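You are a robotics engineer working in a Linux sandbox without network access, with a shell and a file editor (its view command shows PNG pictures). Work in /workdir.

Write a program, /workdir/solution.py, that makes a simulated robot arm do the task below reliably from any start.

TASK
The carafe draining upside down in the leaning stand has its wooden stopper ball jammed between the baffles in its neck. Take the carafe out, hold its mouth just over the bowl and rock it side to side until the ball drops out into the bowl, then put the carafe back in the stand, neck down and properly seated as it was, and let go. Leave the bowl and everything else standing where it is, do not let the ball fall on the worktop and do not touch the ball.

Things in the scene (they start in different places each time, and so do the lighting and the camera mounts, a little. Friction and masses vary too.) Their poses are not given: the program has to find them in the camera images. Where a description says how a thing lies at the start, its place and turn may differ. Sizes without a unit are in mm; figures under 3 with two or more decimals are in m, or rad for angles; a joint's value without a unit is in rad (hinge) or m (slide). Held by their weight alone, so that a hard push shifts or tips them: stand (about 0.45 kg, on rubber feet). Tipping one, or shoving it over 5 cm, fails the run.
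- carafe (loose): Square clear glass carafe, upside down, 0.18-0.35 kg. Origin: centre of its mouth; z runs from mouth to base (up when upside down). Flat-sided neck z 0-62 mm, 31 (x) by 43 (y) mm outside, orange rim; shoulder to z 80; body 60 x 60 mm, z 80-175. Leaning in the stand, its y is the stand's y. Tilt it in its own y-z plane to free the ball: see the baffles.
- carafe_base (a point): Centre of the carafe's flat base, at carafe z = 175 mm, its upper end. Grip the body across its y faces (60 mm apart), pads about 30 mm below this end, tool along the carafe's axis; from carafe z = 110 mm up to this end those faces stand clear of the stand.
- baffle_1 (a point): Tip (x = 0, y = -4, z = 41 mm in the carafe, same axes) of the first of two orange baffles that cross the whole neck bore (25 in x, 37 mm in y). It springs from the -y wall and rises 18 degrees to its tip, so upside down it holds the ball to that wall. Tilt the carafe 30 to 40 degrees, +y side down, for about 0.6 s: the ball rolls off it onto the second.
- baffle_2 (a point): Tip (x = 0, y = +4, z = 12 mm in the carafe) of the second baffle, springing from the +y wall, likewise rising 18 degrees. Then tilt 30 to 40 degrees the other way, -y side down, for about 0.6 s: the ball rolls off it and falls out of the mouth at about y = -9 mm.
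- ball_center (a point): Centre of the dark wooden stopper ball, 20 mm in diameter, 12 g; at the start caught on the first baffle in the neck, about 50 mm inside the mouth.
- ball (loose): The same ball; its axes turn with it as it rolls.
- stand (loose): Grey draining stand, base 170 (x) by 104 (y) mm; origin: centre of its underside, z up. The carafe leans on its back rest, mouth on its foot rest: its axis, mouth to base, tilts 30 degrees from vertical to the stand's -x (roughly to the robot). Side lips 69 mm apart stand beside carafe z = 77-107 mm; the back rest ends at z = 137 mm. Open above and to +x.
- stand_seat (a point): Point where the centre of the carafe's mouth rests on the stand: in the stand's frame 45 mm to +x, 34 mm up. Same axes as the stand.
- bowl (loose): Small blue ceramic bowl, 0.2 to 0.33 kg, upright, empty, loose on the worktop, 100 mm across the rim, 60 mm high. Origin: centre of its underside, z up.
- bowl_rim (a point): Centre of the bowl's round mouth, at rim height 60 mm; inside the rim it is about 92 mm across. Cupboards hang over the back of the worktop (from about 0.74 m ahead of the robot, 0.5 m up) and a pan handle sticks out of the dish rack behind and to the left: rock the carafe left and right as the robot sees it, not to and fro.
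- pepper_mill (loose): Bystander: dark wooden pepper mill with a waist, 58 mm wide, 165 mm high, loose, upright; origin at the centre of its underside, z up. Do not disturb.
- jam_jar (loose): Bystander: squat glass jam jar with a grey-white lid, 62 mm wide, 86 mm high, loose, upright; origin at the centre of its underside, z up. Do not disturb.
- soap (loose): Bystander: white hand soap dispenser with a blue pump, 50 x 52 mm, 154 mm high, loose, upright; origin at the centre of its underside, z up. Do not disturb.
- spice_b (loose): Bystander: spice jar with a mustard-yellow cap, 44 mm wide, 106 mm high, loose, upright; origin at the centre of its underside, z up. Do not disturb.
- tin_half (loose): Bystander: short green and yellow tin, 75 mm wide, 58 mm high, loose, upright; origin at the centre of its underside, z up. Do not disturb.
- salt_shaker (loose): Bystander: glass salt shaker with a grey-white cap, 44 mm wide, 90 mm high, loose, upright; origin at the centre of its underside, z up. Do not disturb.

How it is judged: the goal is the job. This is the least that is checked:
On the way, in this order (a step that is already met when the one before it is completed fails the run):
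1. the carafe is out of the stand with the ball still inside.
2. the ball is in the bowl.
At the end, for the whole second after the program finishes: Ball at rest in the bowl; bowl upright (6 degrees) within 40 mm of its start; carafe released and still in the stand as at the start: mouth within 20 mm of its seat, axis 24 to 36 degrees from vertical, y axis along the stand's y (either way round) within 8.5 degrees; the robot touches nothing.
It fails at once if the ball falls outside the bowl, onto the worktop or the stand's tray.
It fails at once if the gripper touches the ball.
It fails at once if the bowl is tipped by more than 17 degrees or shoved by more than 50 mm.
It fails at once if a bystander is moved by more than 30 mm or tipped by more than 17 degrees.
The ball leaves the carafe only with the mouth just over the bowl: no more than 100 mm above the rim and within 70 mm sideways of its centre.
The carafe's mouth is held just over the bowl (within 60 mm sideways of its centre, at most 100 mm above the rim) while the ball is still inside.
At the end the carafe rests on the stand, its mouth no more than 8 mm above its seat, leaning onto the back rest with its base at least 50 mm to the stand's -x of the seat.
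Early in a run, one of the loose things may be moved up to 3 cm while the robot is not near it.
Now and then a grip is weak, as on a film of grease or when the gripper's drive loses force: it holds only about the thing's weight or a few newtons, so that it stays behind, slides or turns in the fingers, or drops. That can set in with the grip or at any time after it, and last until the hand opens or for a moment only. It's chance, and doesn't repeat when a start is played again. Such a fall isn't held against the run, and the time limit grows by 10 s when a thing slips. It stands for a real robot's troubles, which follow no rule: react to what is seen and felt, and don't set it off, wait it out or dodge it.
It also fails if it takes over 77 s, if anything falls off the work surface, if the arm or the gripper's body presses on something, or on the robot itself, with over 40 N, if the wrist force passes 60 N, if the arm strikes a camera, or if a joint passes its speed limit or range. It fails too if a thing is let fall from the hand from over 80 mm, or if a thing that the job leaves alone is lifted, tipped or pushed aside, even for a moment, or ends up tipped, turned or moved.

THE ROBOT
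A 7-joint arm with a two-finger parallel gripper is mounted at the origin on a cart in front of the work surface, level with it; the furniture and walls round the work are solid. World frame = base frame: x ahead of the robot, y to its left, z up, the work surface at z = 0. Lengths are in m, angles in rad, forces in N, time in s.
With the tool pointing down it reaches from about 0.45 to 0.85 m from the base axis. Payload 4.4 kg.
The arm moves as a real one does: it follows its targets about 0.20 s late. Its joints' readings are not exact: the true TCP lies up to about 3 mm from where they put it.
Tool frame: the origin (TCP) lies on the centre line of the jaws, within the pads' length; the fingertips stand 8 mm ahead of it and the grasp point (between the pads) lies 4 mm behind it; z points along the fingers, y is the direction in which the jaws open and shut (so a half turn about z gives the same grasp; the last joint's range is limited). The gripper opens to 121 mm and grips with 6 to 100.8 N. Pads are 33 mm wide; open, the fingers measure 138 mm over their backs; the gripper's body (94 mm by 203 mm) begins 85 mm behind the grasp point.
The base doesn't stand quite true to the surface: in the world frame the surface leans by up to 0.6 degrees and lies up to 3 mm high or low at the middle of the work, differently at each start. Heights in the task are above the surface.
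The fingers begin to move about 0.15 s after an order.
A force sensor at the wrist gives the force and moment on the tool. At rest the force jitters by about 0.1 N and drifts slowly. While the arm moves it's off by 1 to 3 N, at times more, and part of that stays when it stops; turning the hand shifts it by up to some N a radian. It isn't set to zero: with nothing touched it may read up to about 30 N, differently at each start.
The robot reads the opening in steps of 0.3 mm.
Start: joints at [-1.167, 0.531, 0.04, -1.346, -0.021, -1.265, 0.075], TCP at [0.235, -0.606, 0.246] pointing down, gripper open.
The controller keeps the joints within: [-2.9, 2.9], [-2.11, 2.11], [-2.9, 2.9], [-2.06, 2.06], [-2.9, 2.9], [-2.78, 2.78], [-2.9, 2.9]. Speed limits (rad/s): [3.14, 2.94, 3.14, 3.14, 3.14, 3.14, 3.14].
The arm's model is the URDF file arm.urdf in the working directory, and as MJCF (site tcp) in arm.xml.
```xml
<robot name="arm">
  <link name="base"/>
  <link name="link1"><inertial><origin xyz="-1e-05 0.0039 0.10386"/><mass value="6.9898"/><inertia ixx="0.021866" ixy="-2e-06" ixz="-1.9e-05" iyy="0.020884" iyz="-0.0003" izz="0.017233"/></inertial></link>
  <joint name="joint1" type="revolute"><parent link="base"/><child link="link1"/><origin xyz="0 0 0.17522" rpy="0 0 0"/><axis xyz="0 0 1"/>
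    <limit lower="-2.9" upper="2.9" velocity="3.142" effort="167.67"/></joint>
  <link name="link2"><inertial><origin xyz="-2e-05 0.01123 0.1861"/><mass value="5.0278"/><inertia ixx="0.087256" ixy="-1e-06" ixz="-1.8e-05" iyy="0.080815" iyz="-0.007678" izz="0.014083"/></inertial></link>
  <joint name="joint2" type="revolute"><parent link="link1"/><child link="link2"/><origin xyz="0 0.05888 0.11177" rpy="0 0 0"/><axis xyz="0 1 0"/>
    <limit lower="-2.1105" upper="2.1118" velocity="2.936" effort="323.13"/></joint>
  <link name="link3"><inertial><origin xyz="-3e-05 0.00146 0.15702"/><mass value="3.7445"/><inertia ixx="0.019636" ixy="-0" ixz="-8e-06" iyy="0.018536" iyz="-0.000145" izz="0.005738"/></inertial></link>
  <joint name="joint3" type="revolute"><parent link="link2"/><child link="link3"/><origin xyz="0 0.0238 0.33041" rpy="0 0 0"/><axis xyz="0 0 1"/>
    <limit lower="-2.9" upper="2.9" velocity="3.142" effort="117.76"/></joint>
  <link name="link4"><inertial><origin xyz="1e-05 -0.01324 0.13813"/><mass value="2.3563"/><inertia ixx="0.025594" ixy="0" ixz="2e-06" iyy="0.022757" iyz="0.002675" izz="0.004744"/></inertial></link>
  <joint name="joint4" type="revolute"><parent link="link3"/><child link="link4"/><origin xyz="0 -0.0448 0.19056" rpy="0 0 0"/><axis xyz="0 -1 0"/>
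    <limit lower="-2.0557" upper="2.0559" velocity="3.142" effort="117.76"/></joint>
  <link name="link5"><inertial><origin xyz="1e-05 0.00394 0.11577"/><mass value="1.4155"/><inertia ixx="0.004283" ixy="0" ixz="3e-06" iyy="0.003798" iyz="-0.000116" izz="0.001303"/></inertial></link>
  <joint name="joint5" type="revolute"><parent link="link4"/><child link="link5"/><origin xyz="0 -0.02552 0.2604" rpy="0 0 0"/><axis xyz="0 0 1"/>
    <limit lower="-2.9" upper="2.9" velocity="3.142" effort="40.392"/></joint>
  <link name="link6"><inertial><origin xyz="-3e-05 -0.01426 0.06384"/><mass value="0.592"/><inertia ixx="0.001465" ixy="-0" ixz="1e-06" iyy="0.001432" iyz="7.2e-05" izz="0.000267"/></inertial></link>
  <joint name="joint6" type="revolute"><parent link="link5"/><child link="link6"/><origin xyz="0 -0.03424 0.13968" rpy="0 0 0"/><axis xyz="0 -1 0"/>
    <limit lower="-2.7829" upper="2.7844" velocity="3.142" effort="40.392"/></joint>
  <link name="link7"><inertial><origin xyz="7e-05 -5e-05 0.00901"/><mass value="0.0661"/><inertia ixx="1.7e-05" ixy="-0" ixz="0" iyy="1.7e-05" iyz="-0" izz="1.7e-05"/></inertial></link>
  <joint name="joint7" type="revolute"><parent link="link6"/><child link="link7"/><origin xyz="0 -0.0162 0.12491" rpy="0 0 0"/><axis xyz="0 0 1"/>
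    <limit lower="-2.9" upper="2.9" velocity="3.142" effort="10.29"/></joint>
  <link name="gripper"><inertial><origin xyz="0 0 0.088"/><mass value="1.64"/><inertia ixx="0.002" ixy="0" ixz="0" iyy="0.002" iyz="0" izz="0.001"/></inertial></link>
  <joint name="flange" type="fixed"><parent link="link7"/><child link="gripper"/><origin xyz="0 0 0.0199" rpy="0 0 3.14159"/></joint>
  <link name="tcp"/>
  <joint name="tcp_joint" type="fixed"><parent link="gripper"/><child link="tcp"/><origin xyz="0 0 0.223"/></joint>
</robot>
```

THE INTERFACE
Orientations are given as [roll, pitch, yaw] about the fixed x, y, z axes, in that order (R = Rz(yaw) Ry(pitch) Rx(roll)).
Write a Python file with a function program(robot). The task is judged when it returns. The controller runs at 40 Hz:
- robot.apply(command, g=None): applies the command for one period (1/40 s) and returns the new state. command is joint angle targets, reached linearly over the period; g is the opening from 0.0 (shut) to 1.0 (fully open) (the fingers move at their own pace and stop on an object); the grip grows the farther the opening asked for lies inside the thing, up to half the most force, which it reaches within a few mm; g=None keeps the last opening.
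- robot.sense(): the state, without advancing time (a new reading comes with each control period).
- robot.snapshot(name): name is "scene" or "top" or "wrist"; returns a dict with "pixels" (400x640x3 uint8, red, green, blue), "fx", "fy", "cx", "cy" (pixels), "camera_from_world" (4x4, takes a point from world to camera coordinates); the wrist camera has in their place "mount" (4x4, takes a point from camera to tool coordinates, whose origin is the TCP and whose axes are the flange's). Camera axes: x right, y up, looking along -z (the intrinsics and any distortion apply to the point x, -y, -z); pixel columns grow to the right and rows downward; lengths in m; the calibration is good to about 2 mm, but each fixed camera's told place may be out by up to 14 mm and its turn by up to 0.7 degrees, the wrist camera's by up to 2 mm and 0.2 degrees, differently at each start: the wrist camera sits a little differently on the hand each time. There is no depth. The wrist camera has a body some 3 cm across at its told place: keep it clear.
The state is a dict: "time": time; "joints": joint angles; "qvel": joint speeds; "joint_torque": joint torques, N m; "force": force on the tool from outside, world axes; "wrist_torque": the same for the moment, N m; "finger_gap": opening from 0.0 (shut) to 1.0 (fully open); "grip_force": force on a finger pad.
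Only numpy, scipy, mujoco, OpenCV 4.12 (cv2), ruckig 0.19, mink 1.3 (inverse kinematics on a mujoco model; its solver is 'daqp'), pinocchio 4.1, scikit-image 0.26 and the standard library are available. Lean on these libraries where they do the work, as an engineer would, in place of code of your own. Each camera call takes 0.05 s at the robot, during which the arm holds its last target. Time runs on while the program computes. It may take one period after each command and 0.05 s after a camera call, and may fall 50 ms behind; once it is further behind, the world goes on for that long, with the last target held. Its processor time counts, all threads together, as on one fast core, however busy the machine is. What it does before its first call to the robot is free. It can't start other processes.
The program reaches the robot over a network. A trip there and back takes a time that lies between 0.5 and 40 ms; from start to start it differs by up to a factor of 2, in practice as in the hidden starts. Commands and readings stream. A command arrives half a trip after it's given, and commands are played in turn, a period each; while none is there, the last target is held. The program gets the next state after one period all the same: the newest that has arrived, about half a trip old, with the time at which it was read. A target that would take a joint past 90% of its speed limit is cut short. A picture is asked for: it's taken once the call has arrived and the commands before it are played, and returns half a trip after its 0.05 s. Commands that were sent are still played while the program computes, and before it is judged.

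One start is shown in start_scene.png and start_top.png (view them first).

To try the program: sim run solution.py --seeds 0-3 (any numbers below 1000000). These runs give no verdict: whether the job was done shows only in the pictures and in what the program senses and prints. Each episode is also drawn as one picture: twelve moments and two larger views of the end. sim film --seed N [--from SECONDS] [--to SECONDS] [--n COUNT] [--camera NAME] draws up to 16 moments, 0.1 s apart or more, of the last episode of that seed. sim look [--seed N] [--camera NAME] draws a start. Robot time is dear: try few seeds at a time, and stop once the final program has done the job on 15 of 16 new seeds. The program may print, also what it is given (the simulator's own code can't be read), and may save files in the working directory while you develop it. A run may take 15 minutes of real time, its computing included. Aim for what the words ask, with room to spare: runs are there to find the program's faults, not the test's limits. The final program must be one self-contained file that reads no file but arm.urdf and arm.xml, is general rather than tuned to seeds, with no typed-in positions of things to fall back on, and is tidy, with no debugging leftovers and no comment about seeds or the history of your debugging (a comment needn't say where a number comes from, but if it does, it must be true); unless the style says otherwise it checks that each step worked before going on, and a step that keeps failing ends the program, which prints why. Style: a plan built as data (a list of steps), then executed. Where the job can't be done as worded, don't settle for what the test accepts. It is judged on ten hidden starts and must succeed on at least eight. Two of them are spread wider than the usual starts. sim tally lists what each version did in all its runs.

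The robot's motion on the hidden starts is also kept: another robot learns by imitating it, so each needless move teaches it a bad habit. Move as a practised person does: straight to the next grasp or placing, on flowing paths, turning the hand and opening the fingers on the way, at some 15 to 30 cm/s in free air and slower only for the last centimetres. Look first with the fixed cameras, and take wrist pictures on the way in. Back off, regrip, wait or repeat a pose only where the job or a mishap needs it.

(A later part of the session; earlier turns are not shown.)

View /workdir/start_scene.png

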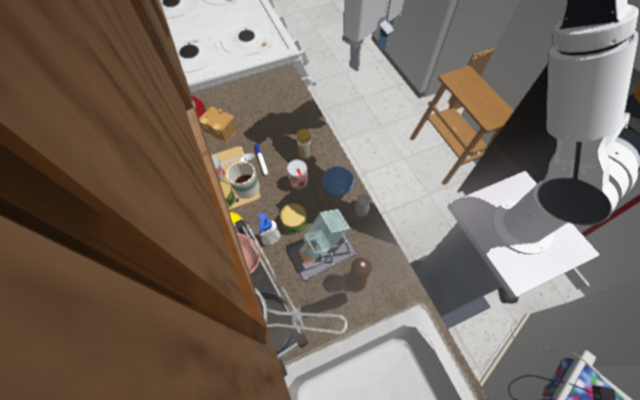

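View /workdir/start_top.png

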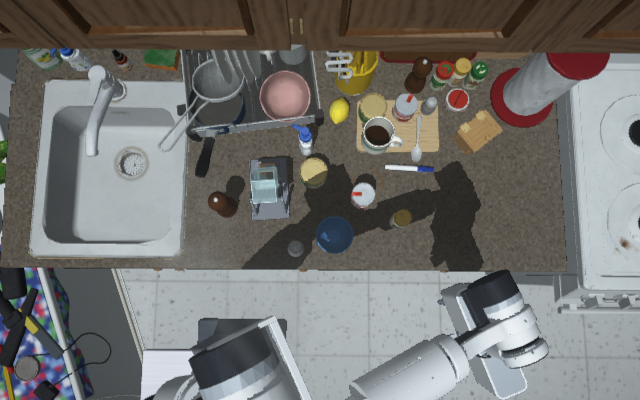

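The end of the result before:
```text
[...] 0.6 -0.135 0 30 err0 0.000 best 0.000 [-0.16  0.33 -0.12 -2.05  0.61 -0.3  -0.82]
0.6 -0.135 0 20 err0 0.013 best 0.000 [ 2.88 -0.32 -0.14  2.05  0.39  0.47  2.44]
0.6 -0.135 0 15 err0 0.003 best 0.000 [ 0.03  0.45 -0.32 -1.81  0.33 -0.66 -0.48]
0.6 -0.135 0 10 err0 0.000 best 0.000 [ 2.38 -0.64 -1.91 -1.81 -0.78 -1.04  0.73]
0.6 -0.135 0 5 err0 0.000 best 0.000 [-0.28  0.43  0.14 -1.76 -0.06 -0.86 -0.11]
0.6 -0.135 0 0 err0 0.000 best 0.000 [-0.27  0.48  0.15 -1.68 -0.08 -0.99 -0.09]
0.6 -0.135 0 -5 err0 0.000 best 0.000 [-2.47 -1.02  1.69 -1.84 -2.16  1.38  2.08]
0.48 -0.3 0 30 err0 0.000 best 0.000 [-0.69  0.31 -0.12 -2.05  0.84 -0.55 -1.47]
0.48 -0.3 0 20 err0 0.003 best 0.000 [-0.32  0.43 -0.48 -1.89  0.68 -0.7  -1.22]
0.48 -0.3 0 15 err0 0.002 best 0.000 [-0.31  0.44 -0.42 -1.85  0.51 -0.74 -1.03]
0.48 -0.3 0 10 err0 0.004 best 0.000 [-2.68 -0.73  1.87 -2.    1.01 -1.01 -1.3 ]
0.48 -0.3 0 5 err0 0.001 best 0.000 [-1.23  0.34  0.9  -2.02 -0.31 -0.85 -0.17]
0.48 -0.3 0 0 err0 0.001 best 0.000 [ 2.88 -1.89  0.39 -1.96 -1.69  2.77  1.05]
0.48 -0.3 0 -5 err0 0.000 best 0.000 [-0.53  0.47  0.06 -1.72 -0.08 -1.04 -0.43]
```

```bash
cd /workdir; mkdir -p data/looks; for i in 1 2 3 4 5 6 7 8; do cp pics/look_$i.png data/looks/top_$i.png; done; cp start_top.png data/looks/top_s.png
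for s in $(seq 9 30); do p=$(sim look --seed $s --camera top | awk '{print $2}'); cp $p data/looks/top_$s.png; done
cat > dev/coarse.py <<'E'
import numpy as np,cv2
class View:
    def __init__(s,shot,world_from_cam):
        s.rgb=shot['pixels']; s.K=np.array([[shot['fx'],0,shot['cx']],[0,shot['fy'],shot['cy']],[0,0,1]])
        s.pose=world_from_cam@np.diag([1,-1,-1,1.]); s.P=s.K@np.linalg.inv(s.pose)[:3]
    def project(s,p):
        h=p@s.P[:,:3].T+s.P[:,3]; return h[...,:2]/h[...,2:]
    def plan(s,z,origin,shape,cell):
        G=np.array([[0,cell,origin[0]],[cell,0,origin[1]],[0,0,z],[0,0,1]])
        return cv2.warpPerspective(s.rgb,s.P@G,shape[::-1],flags=cv2.INTER_LINEAR|cv2.WARP_INVERSE_MAP)
ORG=np.array([.30,-.70]);CELL=.004;SH=(140,225)
def chroma(im):
    L=np.log(im.astype(np.float32)+6); b=L[...,2]-L[...,0]; g=L[...,1]-L[...,0]
    return b,g
def find_stand(v):
    b,g=chroma(v.plan(.01,ORG,SH,CELL))
    b-=np.median(b[35:100,40:180])
    grey=np.clip(b/.15,0,1)*np.clip((.8-b)/.2,0,1)
    X,Y=np.mgrid[-32:33,-32:33]*CELL
    best=(-1,)
    for a in np.radians(np.arange(-60,61,4)):
        d=np.maximum(abs(X*np.cos(a)+Y*np.sin(a))-.085,abs(Y*np.cos(a)-X*np.sin(a))-.052)
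        i=(d<0)*1.;r=((d>0)&(d<.016))*1.
        sc=cv2.filter2D(grey,-1,(i/i.sum()-r/r.sum()).astype(np.float32),borderType=cv2.BORDER_REPLICATE)
        k=np.unravel_index(sc.argmax(),sc.shape)
        if sc[k]>best[0]:best=(sc[k],*(ORG+CELL*np.array(k)),a)
    return best
def find_bowl(v):
    b,g=chroma(v.plan(.06,ORG,SH,CELL))
    b-=np.median(b[35:100,40:180])
    blue=np.clip((b-.4)/.25,0,1)
    d=np.hypot(*np.mgrid[-18:19,-18:19]*CELL)-.05
    i=(d<0)*1.;r=((d>0)&(d<.012))*1.
    sc=cv2.filter2D(blue,-1,(i/i.sum()-r/r.sum()).astype(np.float32))
    k=np.unravel_index(sc.argmax(),sc.shape)
    return (sc[k],*(ORG+CELL*np.array(k)))
if __name__=='__main__':
    import pickle,glob,time
    c=pickle.load(open('data/s0_0_3805.pkl','rb'))['top'];out=[]
    for f in sorted(glob.glob('data/looks/top*')):
        im=cv2.imread(f);c['pixels']=im[:,:,::-1].copy();v=View(c,np.linalg.inv(c['camera_from_world']))
        t=time.time();s=find_stand(v);b=find_bowl(v);print(f,np.round(s,3),np.round(b,3),round(time.time()-t,3))
        R=np.array([[np.cos(s[3]),-np.sin(s[3])],[np.sin(s[3]),np.cos(s[3])]])
        P=np.array([[1,1],[1,-1],[-1,-1],[-1,1]])*[.085,.052]@R.T+s[1:3]
        cv2.polylines(im,[v.project(np.c_[P,[.01]*4]).round().astype(np.int32)],1,(0,0,255))
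        cv2.circle(im,tuple(v.project(np.r_[b[1:],.06]).round().astype(int)),19,(0,255,0))
        out.append(im[100:290,170:470])
    out+=[out[0]*0]*(-len(out)%6)
    cv2.imwrite('dev/m.png',np.vstack([np.hstack(out[i:i+6]) for i in range(0,len(out),6)]))
E
python3 dev/coarse.py
```

View /workdir/dev/m.png

```text
data/looks/top_1.png [ 0.725  0.56  -0.416  0.349] [ 0.902  0.476 -0.032] 0.176
data/looks/top_10.png [ 0.867  0.584 -0.176 -0.279] [ 0.949  0.636 -0.312] 0.138
data/looks/top_11.png [ 0.836  0.536 -0.196 -0.419] [ 0.952  0.584 -0.344] 0.143
data/looks/top_12.png [ 0.901  0.544 -0.292 -0.279] [0.931 0.524 0.02 ] 0.138
data/looks/top_13.png [ 0.821  0.524 -0.424 -0.14 ] [ 0.961  0.616 -0.136] 0.139
data/looks/top_14.png [ 0.86   0.556 -0.268  0.349] [ 0.928  0.44  -0.004] 0.141
data/looks/top_15.png [ 0.721  0.564 -0.124 -0.349] [ 0.954  0.484 -0.368] 0.14
data/looks/top_16.png [ 0.901  0.516 -0.38  -0.14 ] [ 0.929  0.472 -0.176] 0.143
data/looks/top_17.png [ 0.748  0.568 -0.112 -0.07 ] [ 0.923  0.476 -0.5  ] 0.143
data/looks/top_18.png [ 0.876  0.496 -0.448 -0.349] [ 0.971  0.572 -0.068] 0.145
data/looks/top_19.png [ 0.886  0.512 -0.364 -0.349] [ 0.959  0.448 -0.164] 0.144
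data/looks/top_2.png [ 0.859  0.516 -0.18  -0.279] [ 0.963  0.596 -0.412] 0.151
data/looks/top_20.png [ 0.824  0.5   -0.38   0.07 ] [ 0.975  0.628 -0.148] 0.142
data/looks/top_21.png [ 0.858  0.624 -0.184 -0.349] [ 0.929  0.444 -0.376] 0.14
data/looks/top_22.png [ 0.896  0.572 -0.252  0.14 ] [ 0.951  0.512 -0.032] 0.14
data/looks/top_23.png [ 0.835  0.616 -0.14  -0.349] [ 0.958  0.528 -0.404] 0.139
data/looks/top_24.png [ 0.79   0.612 -0.316 -0.07 ] [ 0.934  0.48  -0.024] 0.132
data/looks/top_25.png [ 0.56   0.532  0.    -0.14 ] [ 0.911  0.452 -0.36 ] 0.098
data/looks/top_26.png [ 0.773  0.52  -0.088  0.14 ] [ 0.934  0.588 -0.26 ] 0.121
data/looks/top_27.png [ 0.875  0.504 -0.304  0.07 ] [ 0.939  0.568 -0.064] 0.124
data/looks/top_28.png [ 0.681  0.564 -0.032 -0.349] [ 0.974  0.62  -0.288] 0.111
data/looks/top_29.png [ 0.769  0.524 -0.088 -0.209] [ 0.93   0.436 -0.484] 0.118
data/looks/top_3.png [ 0.859  0.5   -0.404  0.07 ] [ 0.947  0.568 -0.164] 0.113
data/looks/top_30.png [ 0.77   0.512 -0.116  0.07 ] [ 0.931  0.56  -0.46 ] 0.133
data/looks/top_4.png [ 0.836  0.464 -0.188 -0.279] [ 0.906  0.588 -0.284] 0.119
data/looks/top_5.png [ 0.896  0.484 -0.288 -0.14 ] [ 0.945  0.48  -0.016] 0.152
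data/looks/top_6.png [ 0.866  0.528 -0.212 -0.14 ] [ 0.963  0.668 -0.26 ] 0.149
data/looks/top_7.png [ 0.854  0.544 -0.248 -0.209] [ 0.907  0.576 -0.004] 0.149
data/looks/top_8.png [ 0.872  0.544 -0.152  0.279] [ 0.924  0.468 -0.416] 0.137
data/looks/top_9.png [ 0.865  0.56  -0.316  0.209] [ 0.928  0.608 -0.068] 0.134
data/looks/top_s.png [ 0.849  0.616 -0.132  0.07 ] [ 0.912  0.48  -0.312] 0.137
```

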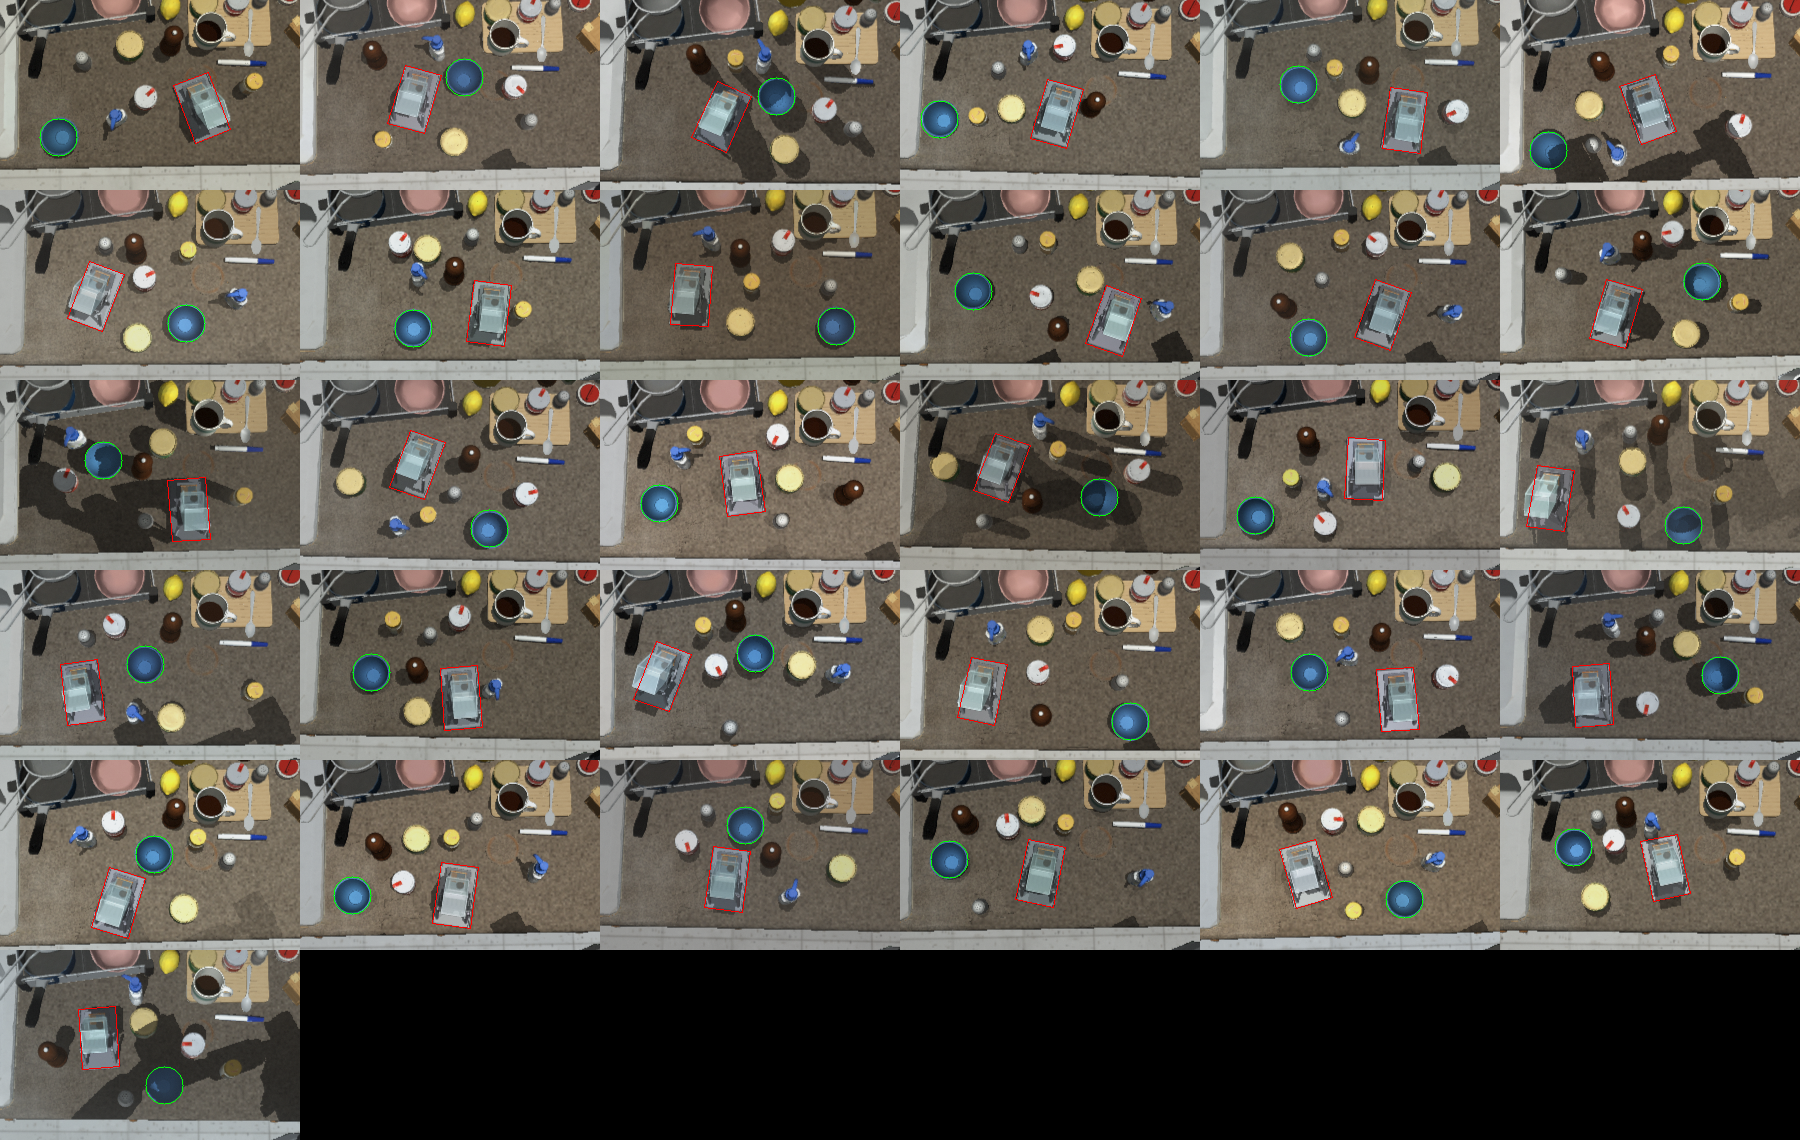

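```bash
cd /workdir; cat dev/coarse.py | sed '/^if __name__/,$d' > dev/cap1.py; cat >> dev/cap1.py <<'E'
import mujoco,mink,pickle,os,time
from scipy.spatial.transform import Rotation as Ro
def frame(p,yaw=0,lean=0,rock=0):
    T=np.eye(4);T[:3,:3]=Ro.from_euler('ZYX',[yaw,-lean,-rock]).as_matrix();T[:3,3]=p;return T
FLIP=np.diag([1,-1,-1,1.])
model=mujoco.MjModel.from_xml_path('arm.xml');data=mujoco.MjData(model)
def fk(q):
    data.qpos[:]=q;mujoco.mj_kinematics(model,data);T=np.eye(4);T[:3,:3]=data.site_xmat[0].reshape(3,3);T[:3,3]=data.site_xpos[0];return T
def program(robot):
    cfg=mink.Configuration(model);task=mink.FrameTask('tcp','site',1.,.5,lm_damping=1e-2)
    post=mink.PostureTask(model,cost=[0,0,.03,0,0,0,0]);post.set_target(np.zeros(7));lim=[mink.ConfigurationLimit(model)]
    s=robot.sense();cfg.update(s['joints'])
    log={'states':[],'shots':[],'cmd':[]}
    top=robot.snapshot('top');log['top']=top;log['scene']=robot.snapshot('scene')
    v=View(top,np.linalg.inv(top['camera_from_world']));st=find_stand(v);bw=find_bowl(v);print(st,bw);log['st']=st;log['bw']=bw
    S=frame([st[1],st[2],0],st[3]);C=S@frame([.045,0,.034],0,np.radians(30));G=(C@[0,0,.145,1])[:3]
    for lean in np.radians(np.arange(30,-11,-5)):
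        ax=frame([0,0,0],st[3],lean)[:3,2]
        if np.linalg.norm(G+.364*ax-[0,0,.287])>.53:break
    print('lean',np.degrees(lean))
    T=fk(s['joints'])@FLIP;e=Ro.from_matrix(T[:3,:3]).as_euler('ZYX');x=np.r_[T[:3,3],e[0],-e[1],-e[2]]
    def go(x1,dur,wait=14):
        nonlocal x,s
        n=int(dur*40)
        for i in list(range(1,n+1))+[n]*wait:
            u=i/n;xx=x+(x1-x)*u**3*(10-15*u+6*u*u);t0=time.process_time()
            task.set_target(mink.SE3.from_matrix(frame(xx[:3],*xx[3:])@FLIP))
            for k in range(2):cfg.integrate_inplace(mink.solve_ik(cfg,[task,post],.025,'daqp',1e-5,limits=lim),.025)
            t1=time.process_time()-t0
            s=robot.apply(cfg.q,.75);log['states'].append(s);log['cmd'].append(cfg.q)
        x=x1;sh=robot.snapshot('wrist');sh['tool']=fk(s['joints']);log['shots'].append(sh);print(s['time'],np.round(s['joints'],2),t1)
    go(np.r_[G+.14*ax,st[3],lean,0],2.)
    go(np.r_[G+.085*ax,st[3],lean,0],.6)
    go(np.r_[G+.085*np.array([0,0,1]),st[3],0,0],.9)
    pickle.dump(log,open('data/c1_%d.pkl'%len([f for f in os.listdir('data') if f.startswith('c1_')]),'wb'))
E
sim run dev/cap1.py --seeds 0,1,20,25 || sim run dev/cap1.py --seeds 0-1; ls data
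```

```text
seed 0: ran (6.18 s)
  peaks (forces smoothed over 0.04 s; joint_speed as a share of its limit): {'wrist_N': 1.27, 'joint_speed': 0.31}
  printed:
    (np.float32(0.7875825), np.float64(0.516), np.float64(-0.1399999999999999), np.float64(-0.4188790204786391)) (np.float32(0.8990473), np.float64(0.624), np.float64(-0.344))
    lean 5.0
    2.475 [-0.16  0.17  0.   -1.75 -0.02 -1.14  0.27] 0.0016616300000000805
    3.4917 [-0.16  0.22  0.   -1.84 -0.03 -1.    0.27] 0.0
    4.8083 [-0.18  0.28  0.   -1.74 -0.   -1.12  0.24] 0.0007621600000000672
seed 1: ran (6.18 s)
  peaks (forces smoothed over 0.04 s; joint_speed as a share of its limit): {'wrist_N': 1.29, 'joint_speed': 0.56}
  printed:
    (np.float32(0.76673067), np.float64(0.512), np.float64(-0.41999999999999993), np.float64(0.3490658503988659)) (np.float32(0.92165464), np.float64(0.436), np.float64(-0.039999999999999925))
    lean 29.999999999999996
    2.475 [-1.07  0.41  0.   -1.52  0.56 -1.19 -1.63] 0.0
    3.4917 [-1.03  0.45 -0.   -1.58  0.59 -1.08 -1.65] 0.0008360909999998167
    4.8083 [-0.67  0.54  0.   -1.35  0.   -1.26 -1.02] 0.0
seed 20: ran (6.2 s)
  peaks (forces smoothed over 0.04 s; joint_speed as a share of its limit): {'wrist_N': 1.22, 'joint_speed': 0.49}
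  printed:
    (np.float32(0.7847515), np.float64(0.476), np.float64(-0.42399999999999993), np.float64(0.06981317007977318)) (np.float32(0.95103437), np.float64(0.608), np.float64(-0.18799999999999994))
    lean 29.999999999999996
    2.4833 [-1.09  0.25 -0.   -1.75  0.58 -1.   -1.45] 0.0
    3.5 [-1.05  0.32 -0.   -1.78  0.62 -0.89 -1.48] 0.0018200200000000333
    4.8167 [-0.7   0.48  0.   -1.44  0.   -1.22 -0.77] 0.0008289599999999897
seed 25: ran (6.17 s)
  peaks (forces smoothed over 0.04 s; joint_speed as a share of its limit): {'wrist_N': 1.48, 'joint_speed': 0.37}
  printed:
    (np.float32(0.56550634), np.float64(0.488), np.float64(-0.03599999999999992), np.float64(-0.06981317007977318)) (np.float32(0.9515355), np.float64(0.42), np.float64(-0.39599999999999996))
    lean -5.0
    2.475 [-0.    0.24 -0.   -1.65  0.01 -1.33  0.07] 0.000982489999999947
    3.4833 [ 0.    0.27 -0.   -1.75  0.01 -1.2   0.07] 0.0
    4.8 [ 0.01  0.2  -0.   -1.85  0.   -1.09  0.08] 0.0
seed 0 drawn, picture: /workdir/pics/film_6_0.png
seed 1 drawn, picture: /workdir/pics/film_6_1.png
seed 20 drawn, picture: /workdir/pics/film_6_20.png
seed 25 drawn, picture: /workdir/pics/film_6_25.png
4 run
c1_0.pkl
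c1_1.pkl
c1_2.pkl
c1_3.pkl
looks
s0_0_3805.pkl
s0_1_1059.pkl
```

```bash
cd /workdir; python3 -c "
import pickle,cv2,numpy as np
rows=[np.hstack([s['pixels'][:290] for s in pickle.load(open(f'data/c1_{i}.pkl','rb'))['shots']]) for i in range(4)]
cv2.imwrite('dev/m.png',np.vstack(rows)[:,:,::-1])
rows=[np.hstack([cv2.resize(s['pixels'][60:280,240:460],None,fx=4,fy=4,interpolation=cv2.INTER_CUBIC) for s in [pickle.load(open(f'data/c1_{i}.pkl','rb'))['shots'][1] for i in r]]) for r in [(0,1),(2,3)]]
cv2.imwrite('dev/z.png',np.vstack(rows)[:,:,::-1])
"
```

View /workdir/dev/m.png

View /workdir/dev/z.png

View /workdir/pics/film_6_1.png

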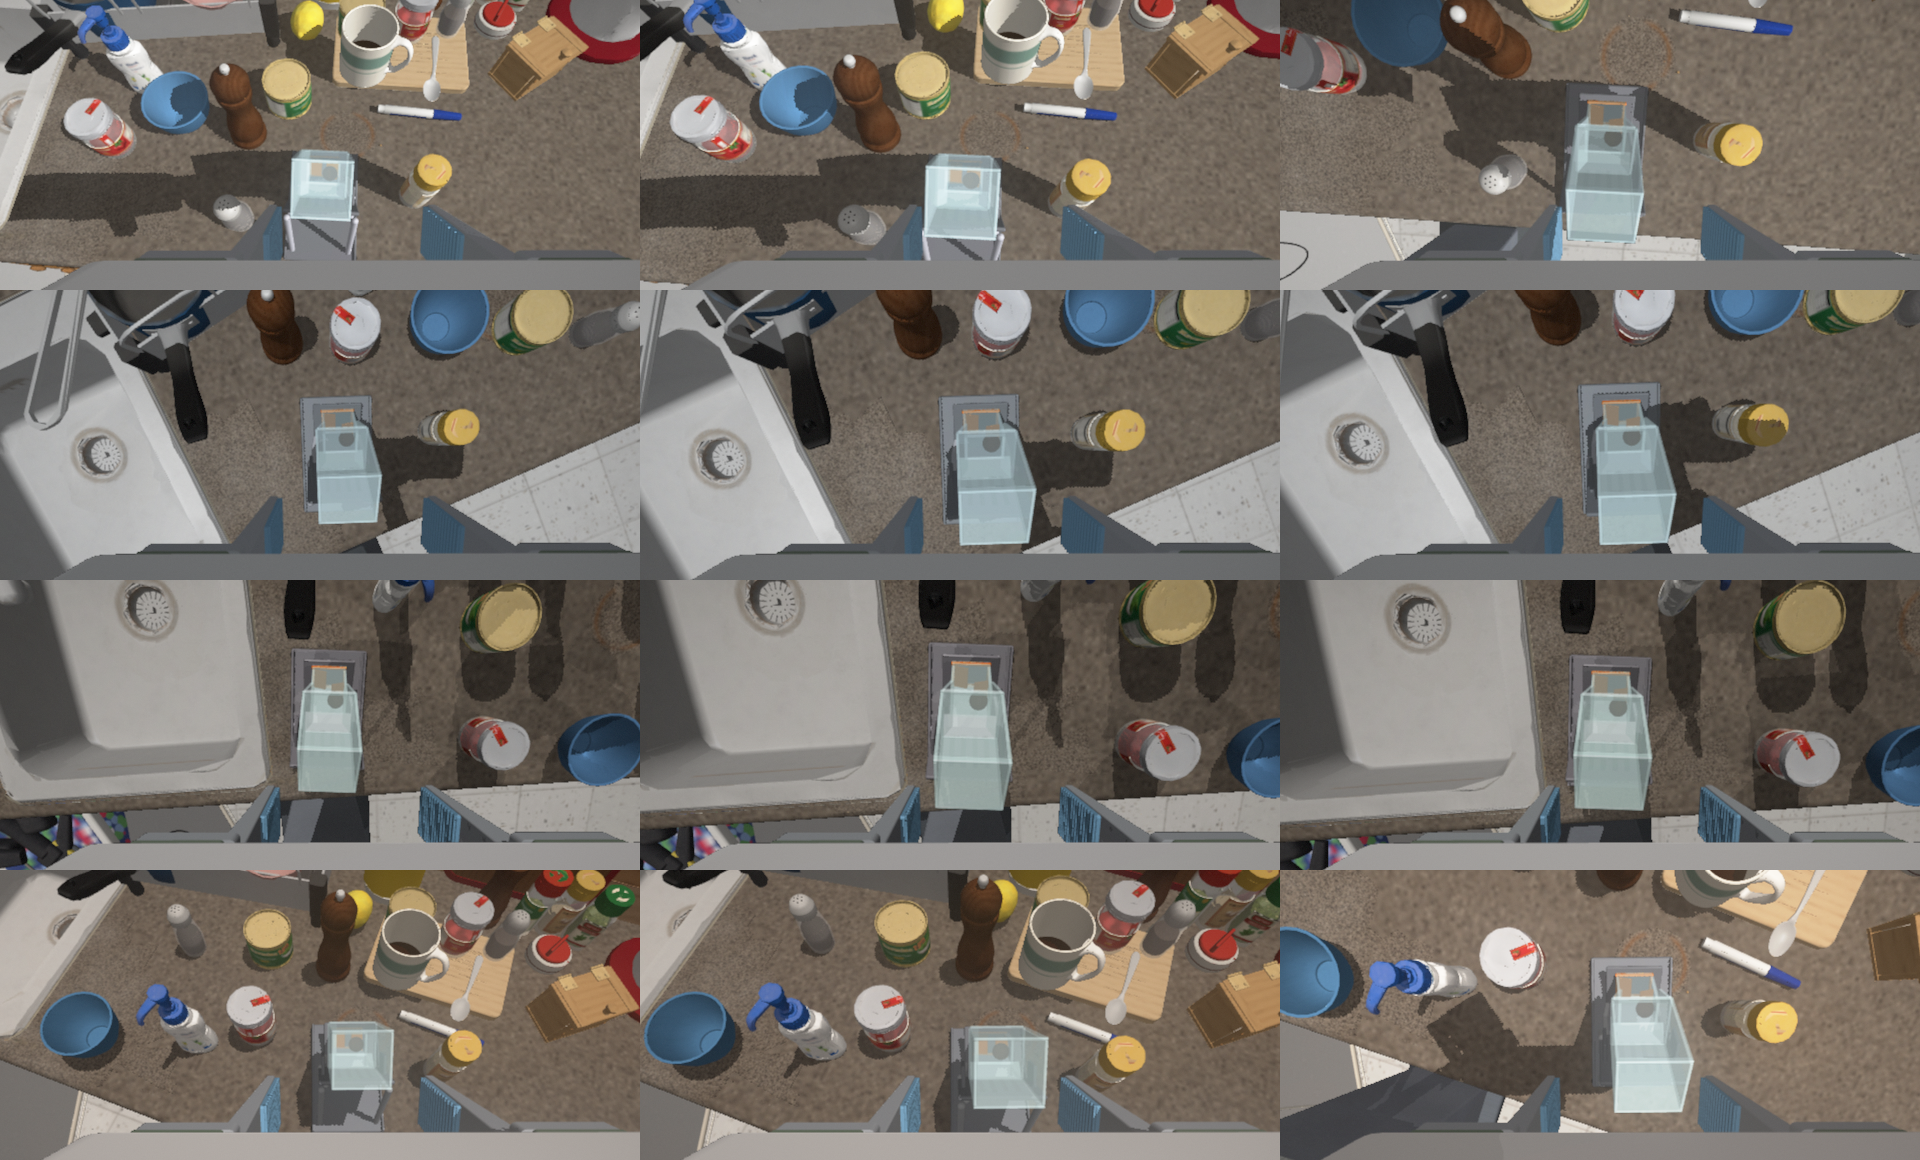

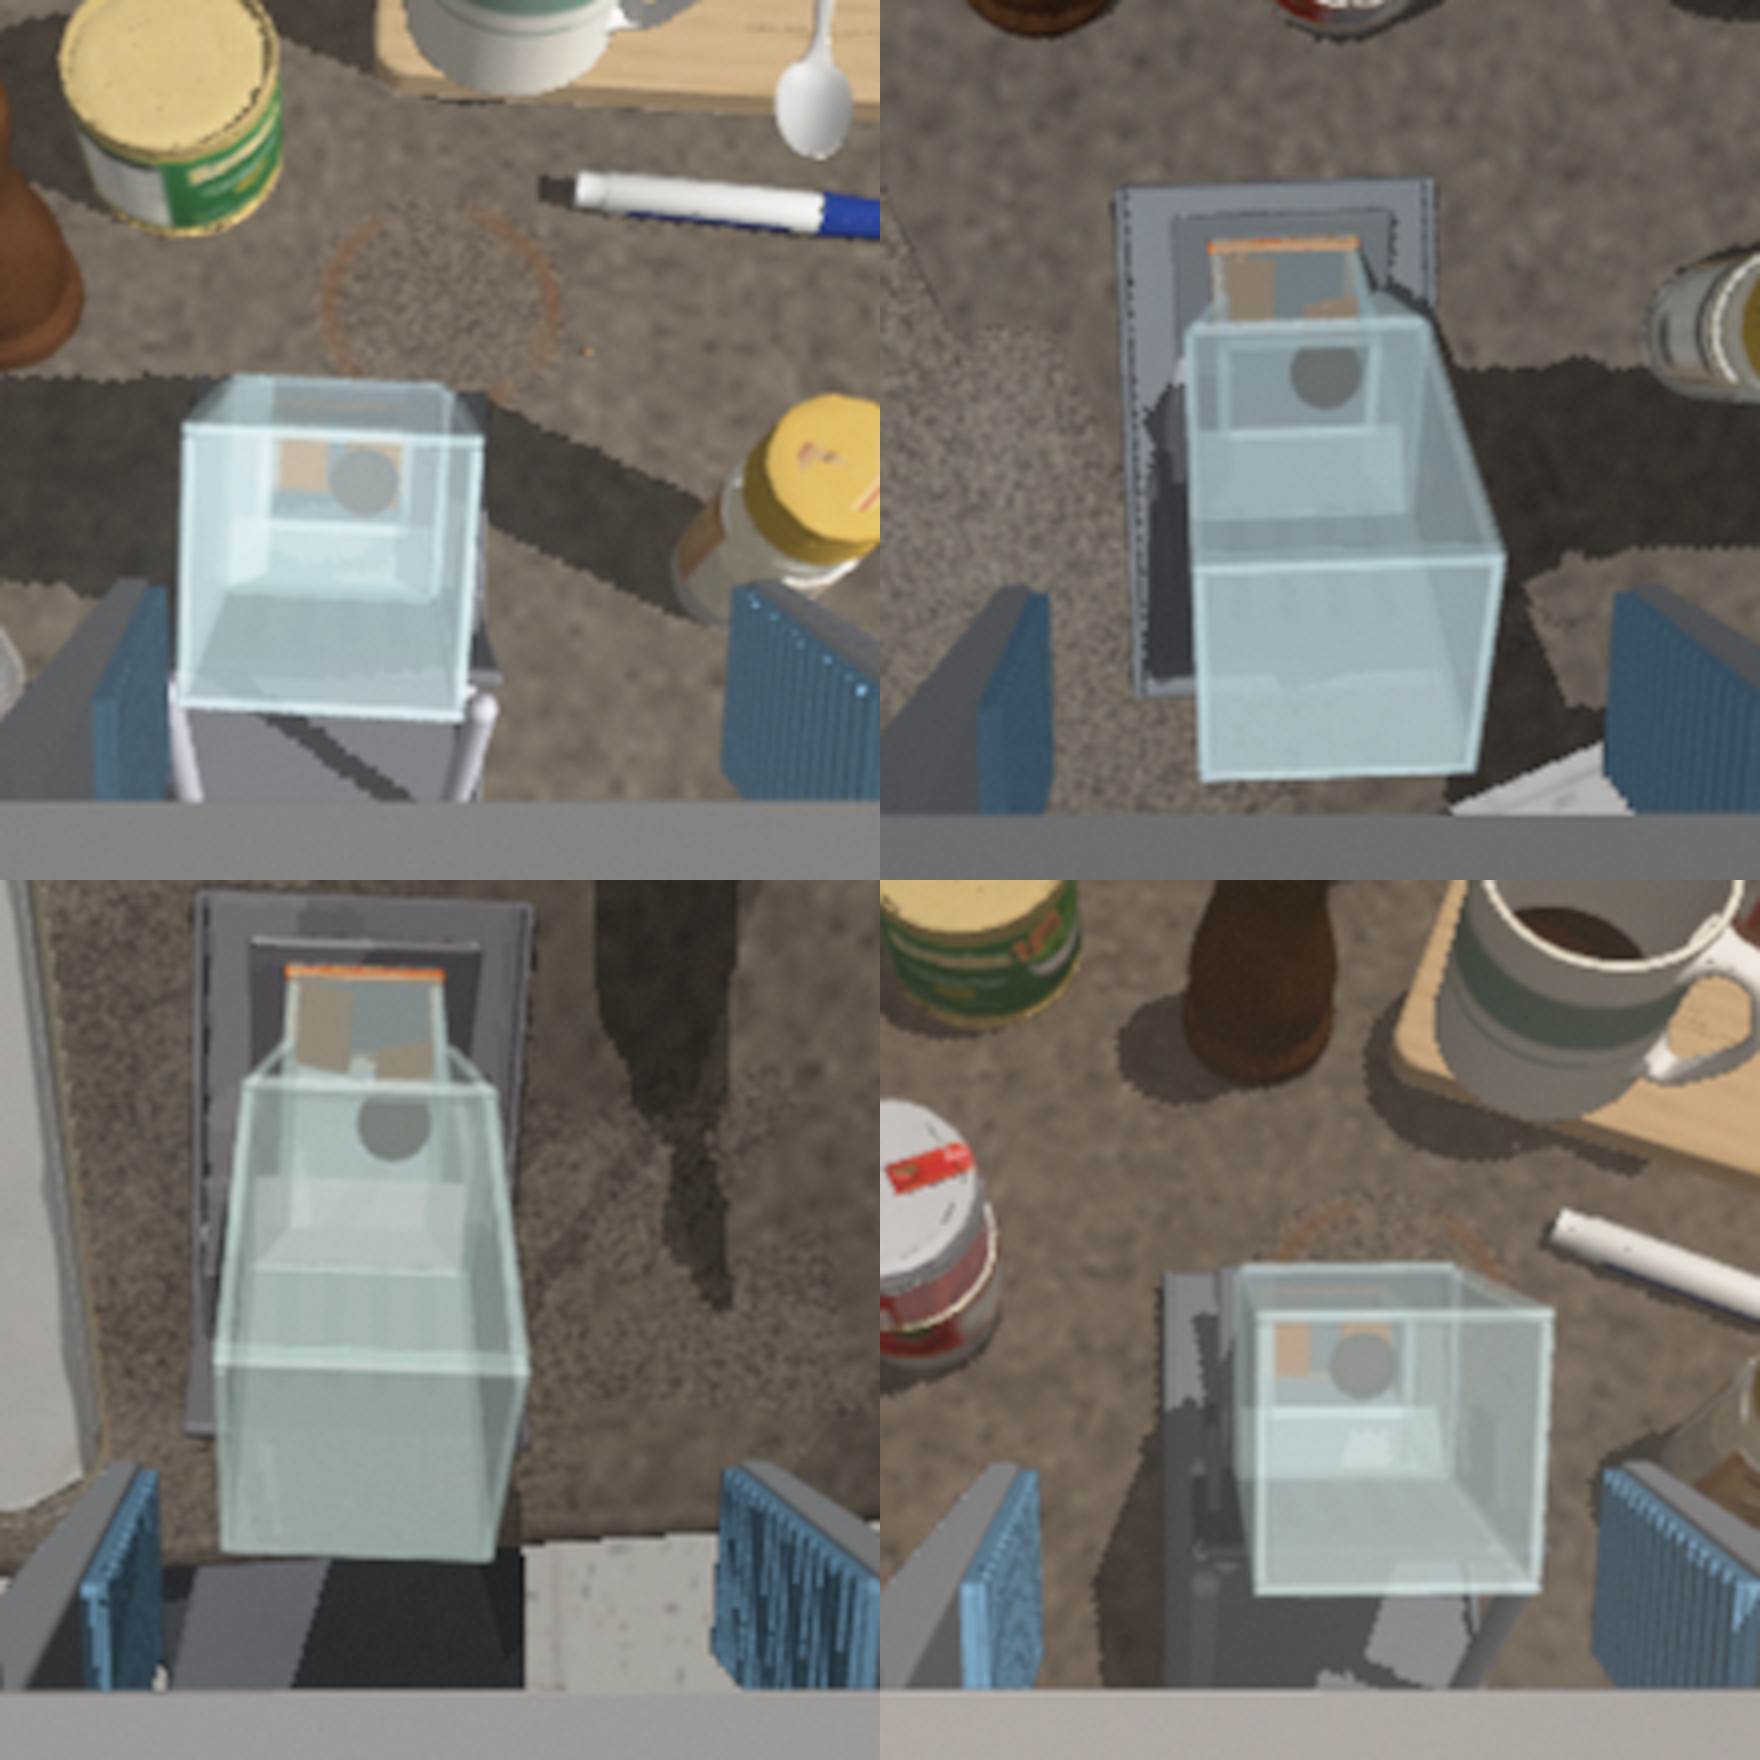

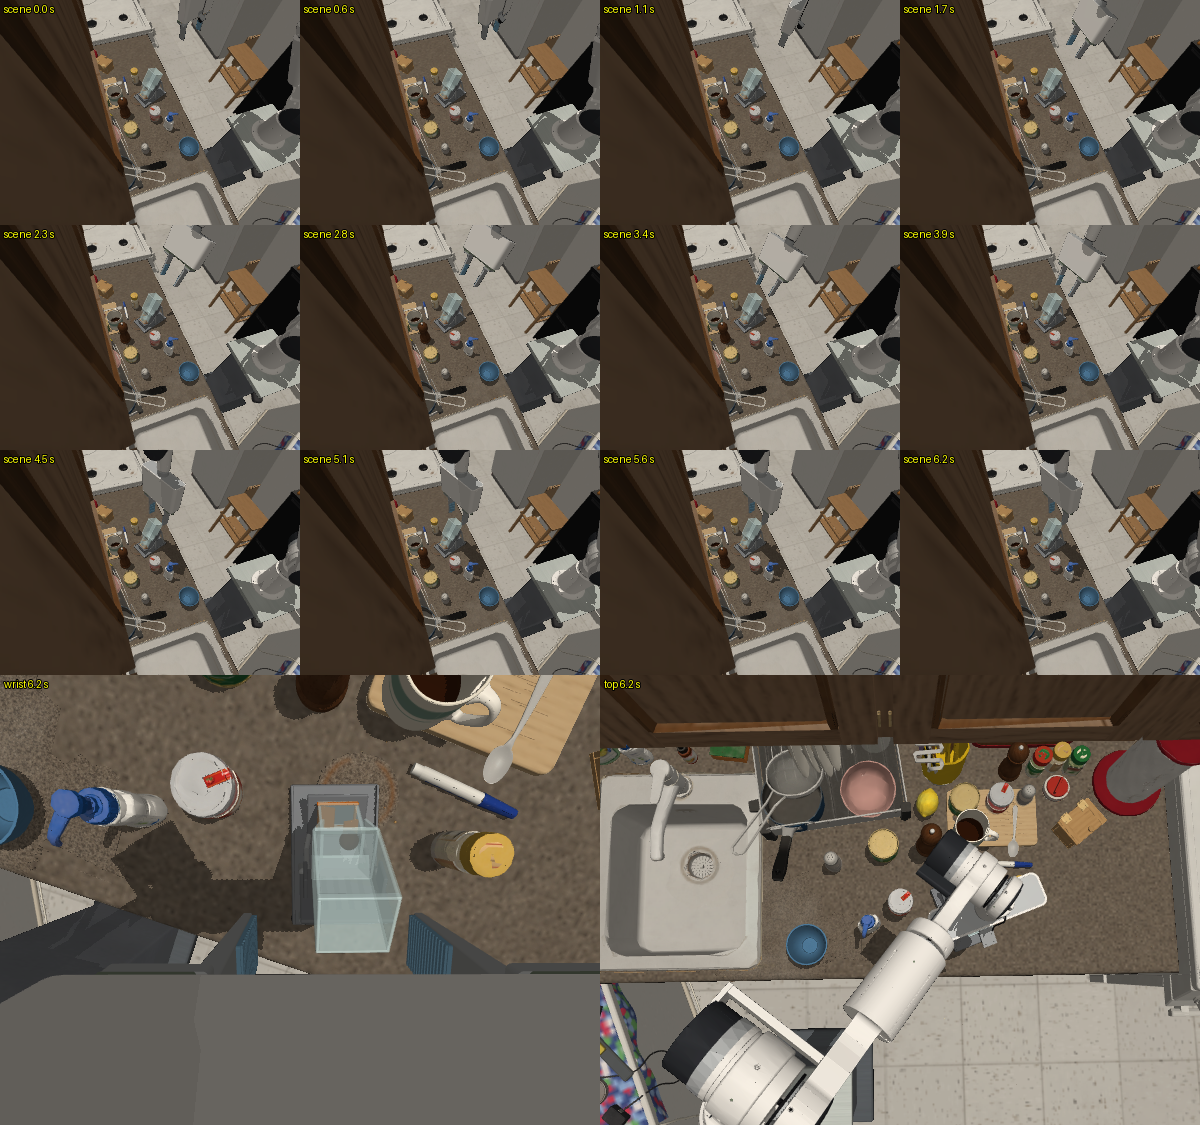

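```bash
cd /workdir; cat > dev/tri.py <<'E'
import pickle,numpy as np,cv2,sys
sys.path.insert(0,'dev');from coarse import View
np.set_printoptions(precision=3,suppress=True)
L=pickle.load(open('data/c1_1.pkl','rb'))
def wv(s):return View(s,s['tool']@s['mount'])
a=wv(L['shots'][0]);b=wv(L['shots'][2]);t=View(L['top'],np.linalg.inv(L['top']['camera_from_world']));sc=View(L['scene'],np.linalg.inv(L['scene']['camera_from_world']))
def tri(vs,us):
    A=[]
    for v,u in zip(vs,us):A+=[u[0]*v.P[2]-v.P[0],u[1]*v.P[2]-v.P[1]]
    x=np.linalg.svd(np.array(A))[2][-1];x=x[:3]/x[3];return x,[v.project(x)-u for v,u in zip(vs,us)]
print('pan tip',tri([a,t,sc],[(194,149),(215,183),(349,303)]))
print('pan root',tri([a,t,sc],[(176,58),(220,150),(300,313)]))
print('strainer tip',tri([a,t,sc],[(44,134),(178,160),(347,330)]))
q=np.array([s['joints'] for s in L['states']]);c=np.array(L['cmd']);T=np.array([s['time'] for s in L['states']])
for i in list(range(0,100,5)):print(i,T[i],c[i,0].round(4),q[i,0].round(4),L['states'][i]['finger_gap'].__round__(3),L['states'][i]['force'])
print(T[90:98],T[128:136])
from scipy.optimize import least_squares
from scipy.signal import lsim
n=94
for name in ['1st','2nd']:
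  def f(p):
    tt=np.arange(n)*.025;u=np.interp(tt-p[0],tt,c[:n,0]-c[0,0])
    sysm=([1],[p[1],1]) if name=='1st' else ([1],[p[1]**2,2*p[2]*p[1],1])
    return lsim(sysm,u,tt)[1]-(q[:n,0]-c[0,0])
  r=least_squares(f,[.1,.06,1]);print(name,r.x,np.abs(r.fun).max())
E
python3 dev/tri.py
```

```text
pan tip (array([ 0.593, -0.014,  0.177]), [array([-4.218, -5.241]), array([-1.037,  2.572]), array([-5.477, -1.66 ])])
pan root (array([ 0.687, -0.026,  0.151]), [array([-7.091, -3.53 ]), array([1.758, 0.713]), array([2.29 , 2.093])])
strainer tip (array([0.632, 0.051, 0.267]), [array([-8.927, -5.184]), array([0.646, 2.826]), array([-4.906,  1.777])])
0 0.15 -1.1423 -1.1667 1.0 [  3.805   7.289 -12.15 ]
5 0.275 -1.1398 -1.1604 1.0 [  4.084   7.199 -12.131]
10 0.4 -1.1284 -1.1474 0.907 [  3.229   6.445 -12.192]
15 0.525 -1.1032 -1.1361 0.77 [  3.258   6.372 -13.018]
20 0.65 -1.0606 -1.1174 0.752 [  2.795   6.92  -12.257]
25 0.775 -0.9984 -1.085 0.749 [  1.772   6.364 -11.701]
30 0.9 -0.9153 -1.0352 0.749 [  2.039   5.735 -12.591]
35 1.025 -0.8123 -0.9656 0.749 [  3.731   7.204 -12.334]
40 1.15 -0.6937 -0.8759 0.749 [  2.59    6.836 -12.433]
45 1.275 -0.568 -0.7684 0.749 [  1.137   7.085 -12.381]
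50 1.4 -0.4468 -0.6491 0.749 [  1.452   8.78  -12.804]
55 1.525 -0.3414 -0.5275 0.749 [  0.63    8.223 -12.126]
60 1.65 -0.2592 -0.4142 0.749 [  1.089   8.427 -11.706]
65 1.775 -0.2032 -0.3183 0.749 [  0.285   8.589 -12.935]
70 1.9 -0.172 -0.2457 0.749 [  0.797   7.405 -12.531]
75 2.025 -0.1603 -0.1977 0.749 [  0.681   7.752 -12.869]
80 2.15 -0.1591 -0.1725 0.749 [ -0.241   7.583 -12.813]
85 2.275 -0.1591 -0.1636 0.749 [ -0.401   6.886 -12.502]
90 2.4 -0.1591 -0.1615 0.749 [ -0.449   6.528 -12.911]
95 2.5917 -0.1591 -0.1605 0.749 [ -0.396   6.41  -12.781]
[2.4   2.425 2.45  2.475 2.567 2.592 2.617 2.642] [3.417 3.442 3.467 3.492 3.583 3.608 3.633 3.658]
1st [0.106 0.102 1.   ] 0.024394000561556828
2nd [0.1   0.025 2.152] 0.024394000561556828
```

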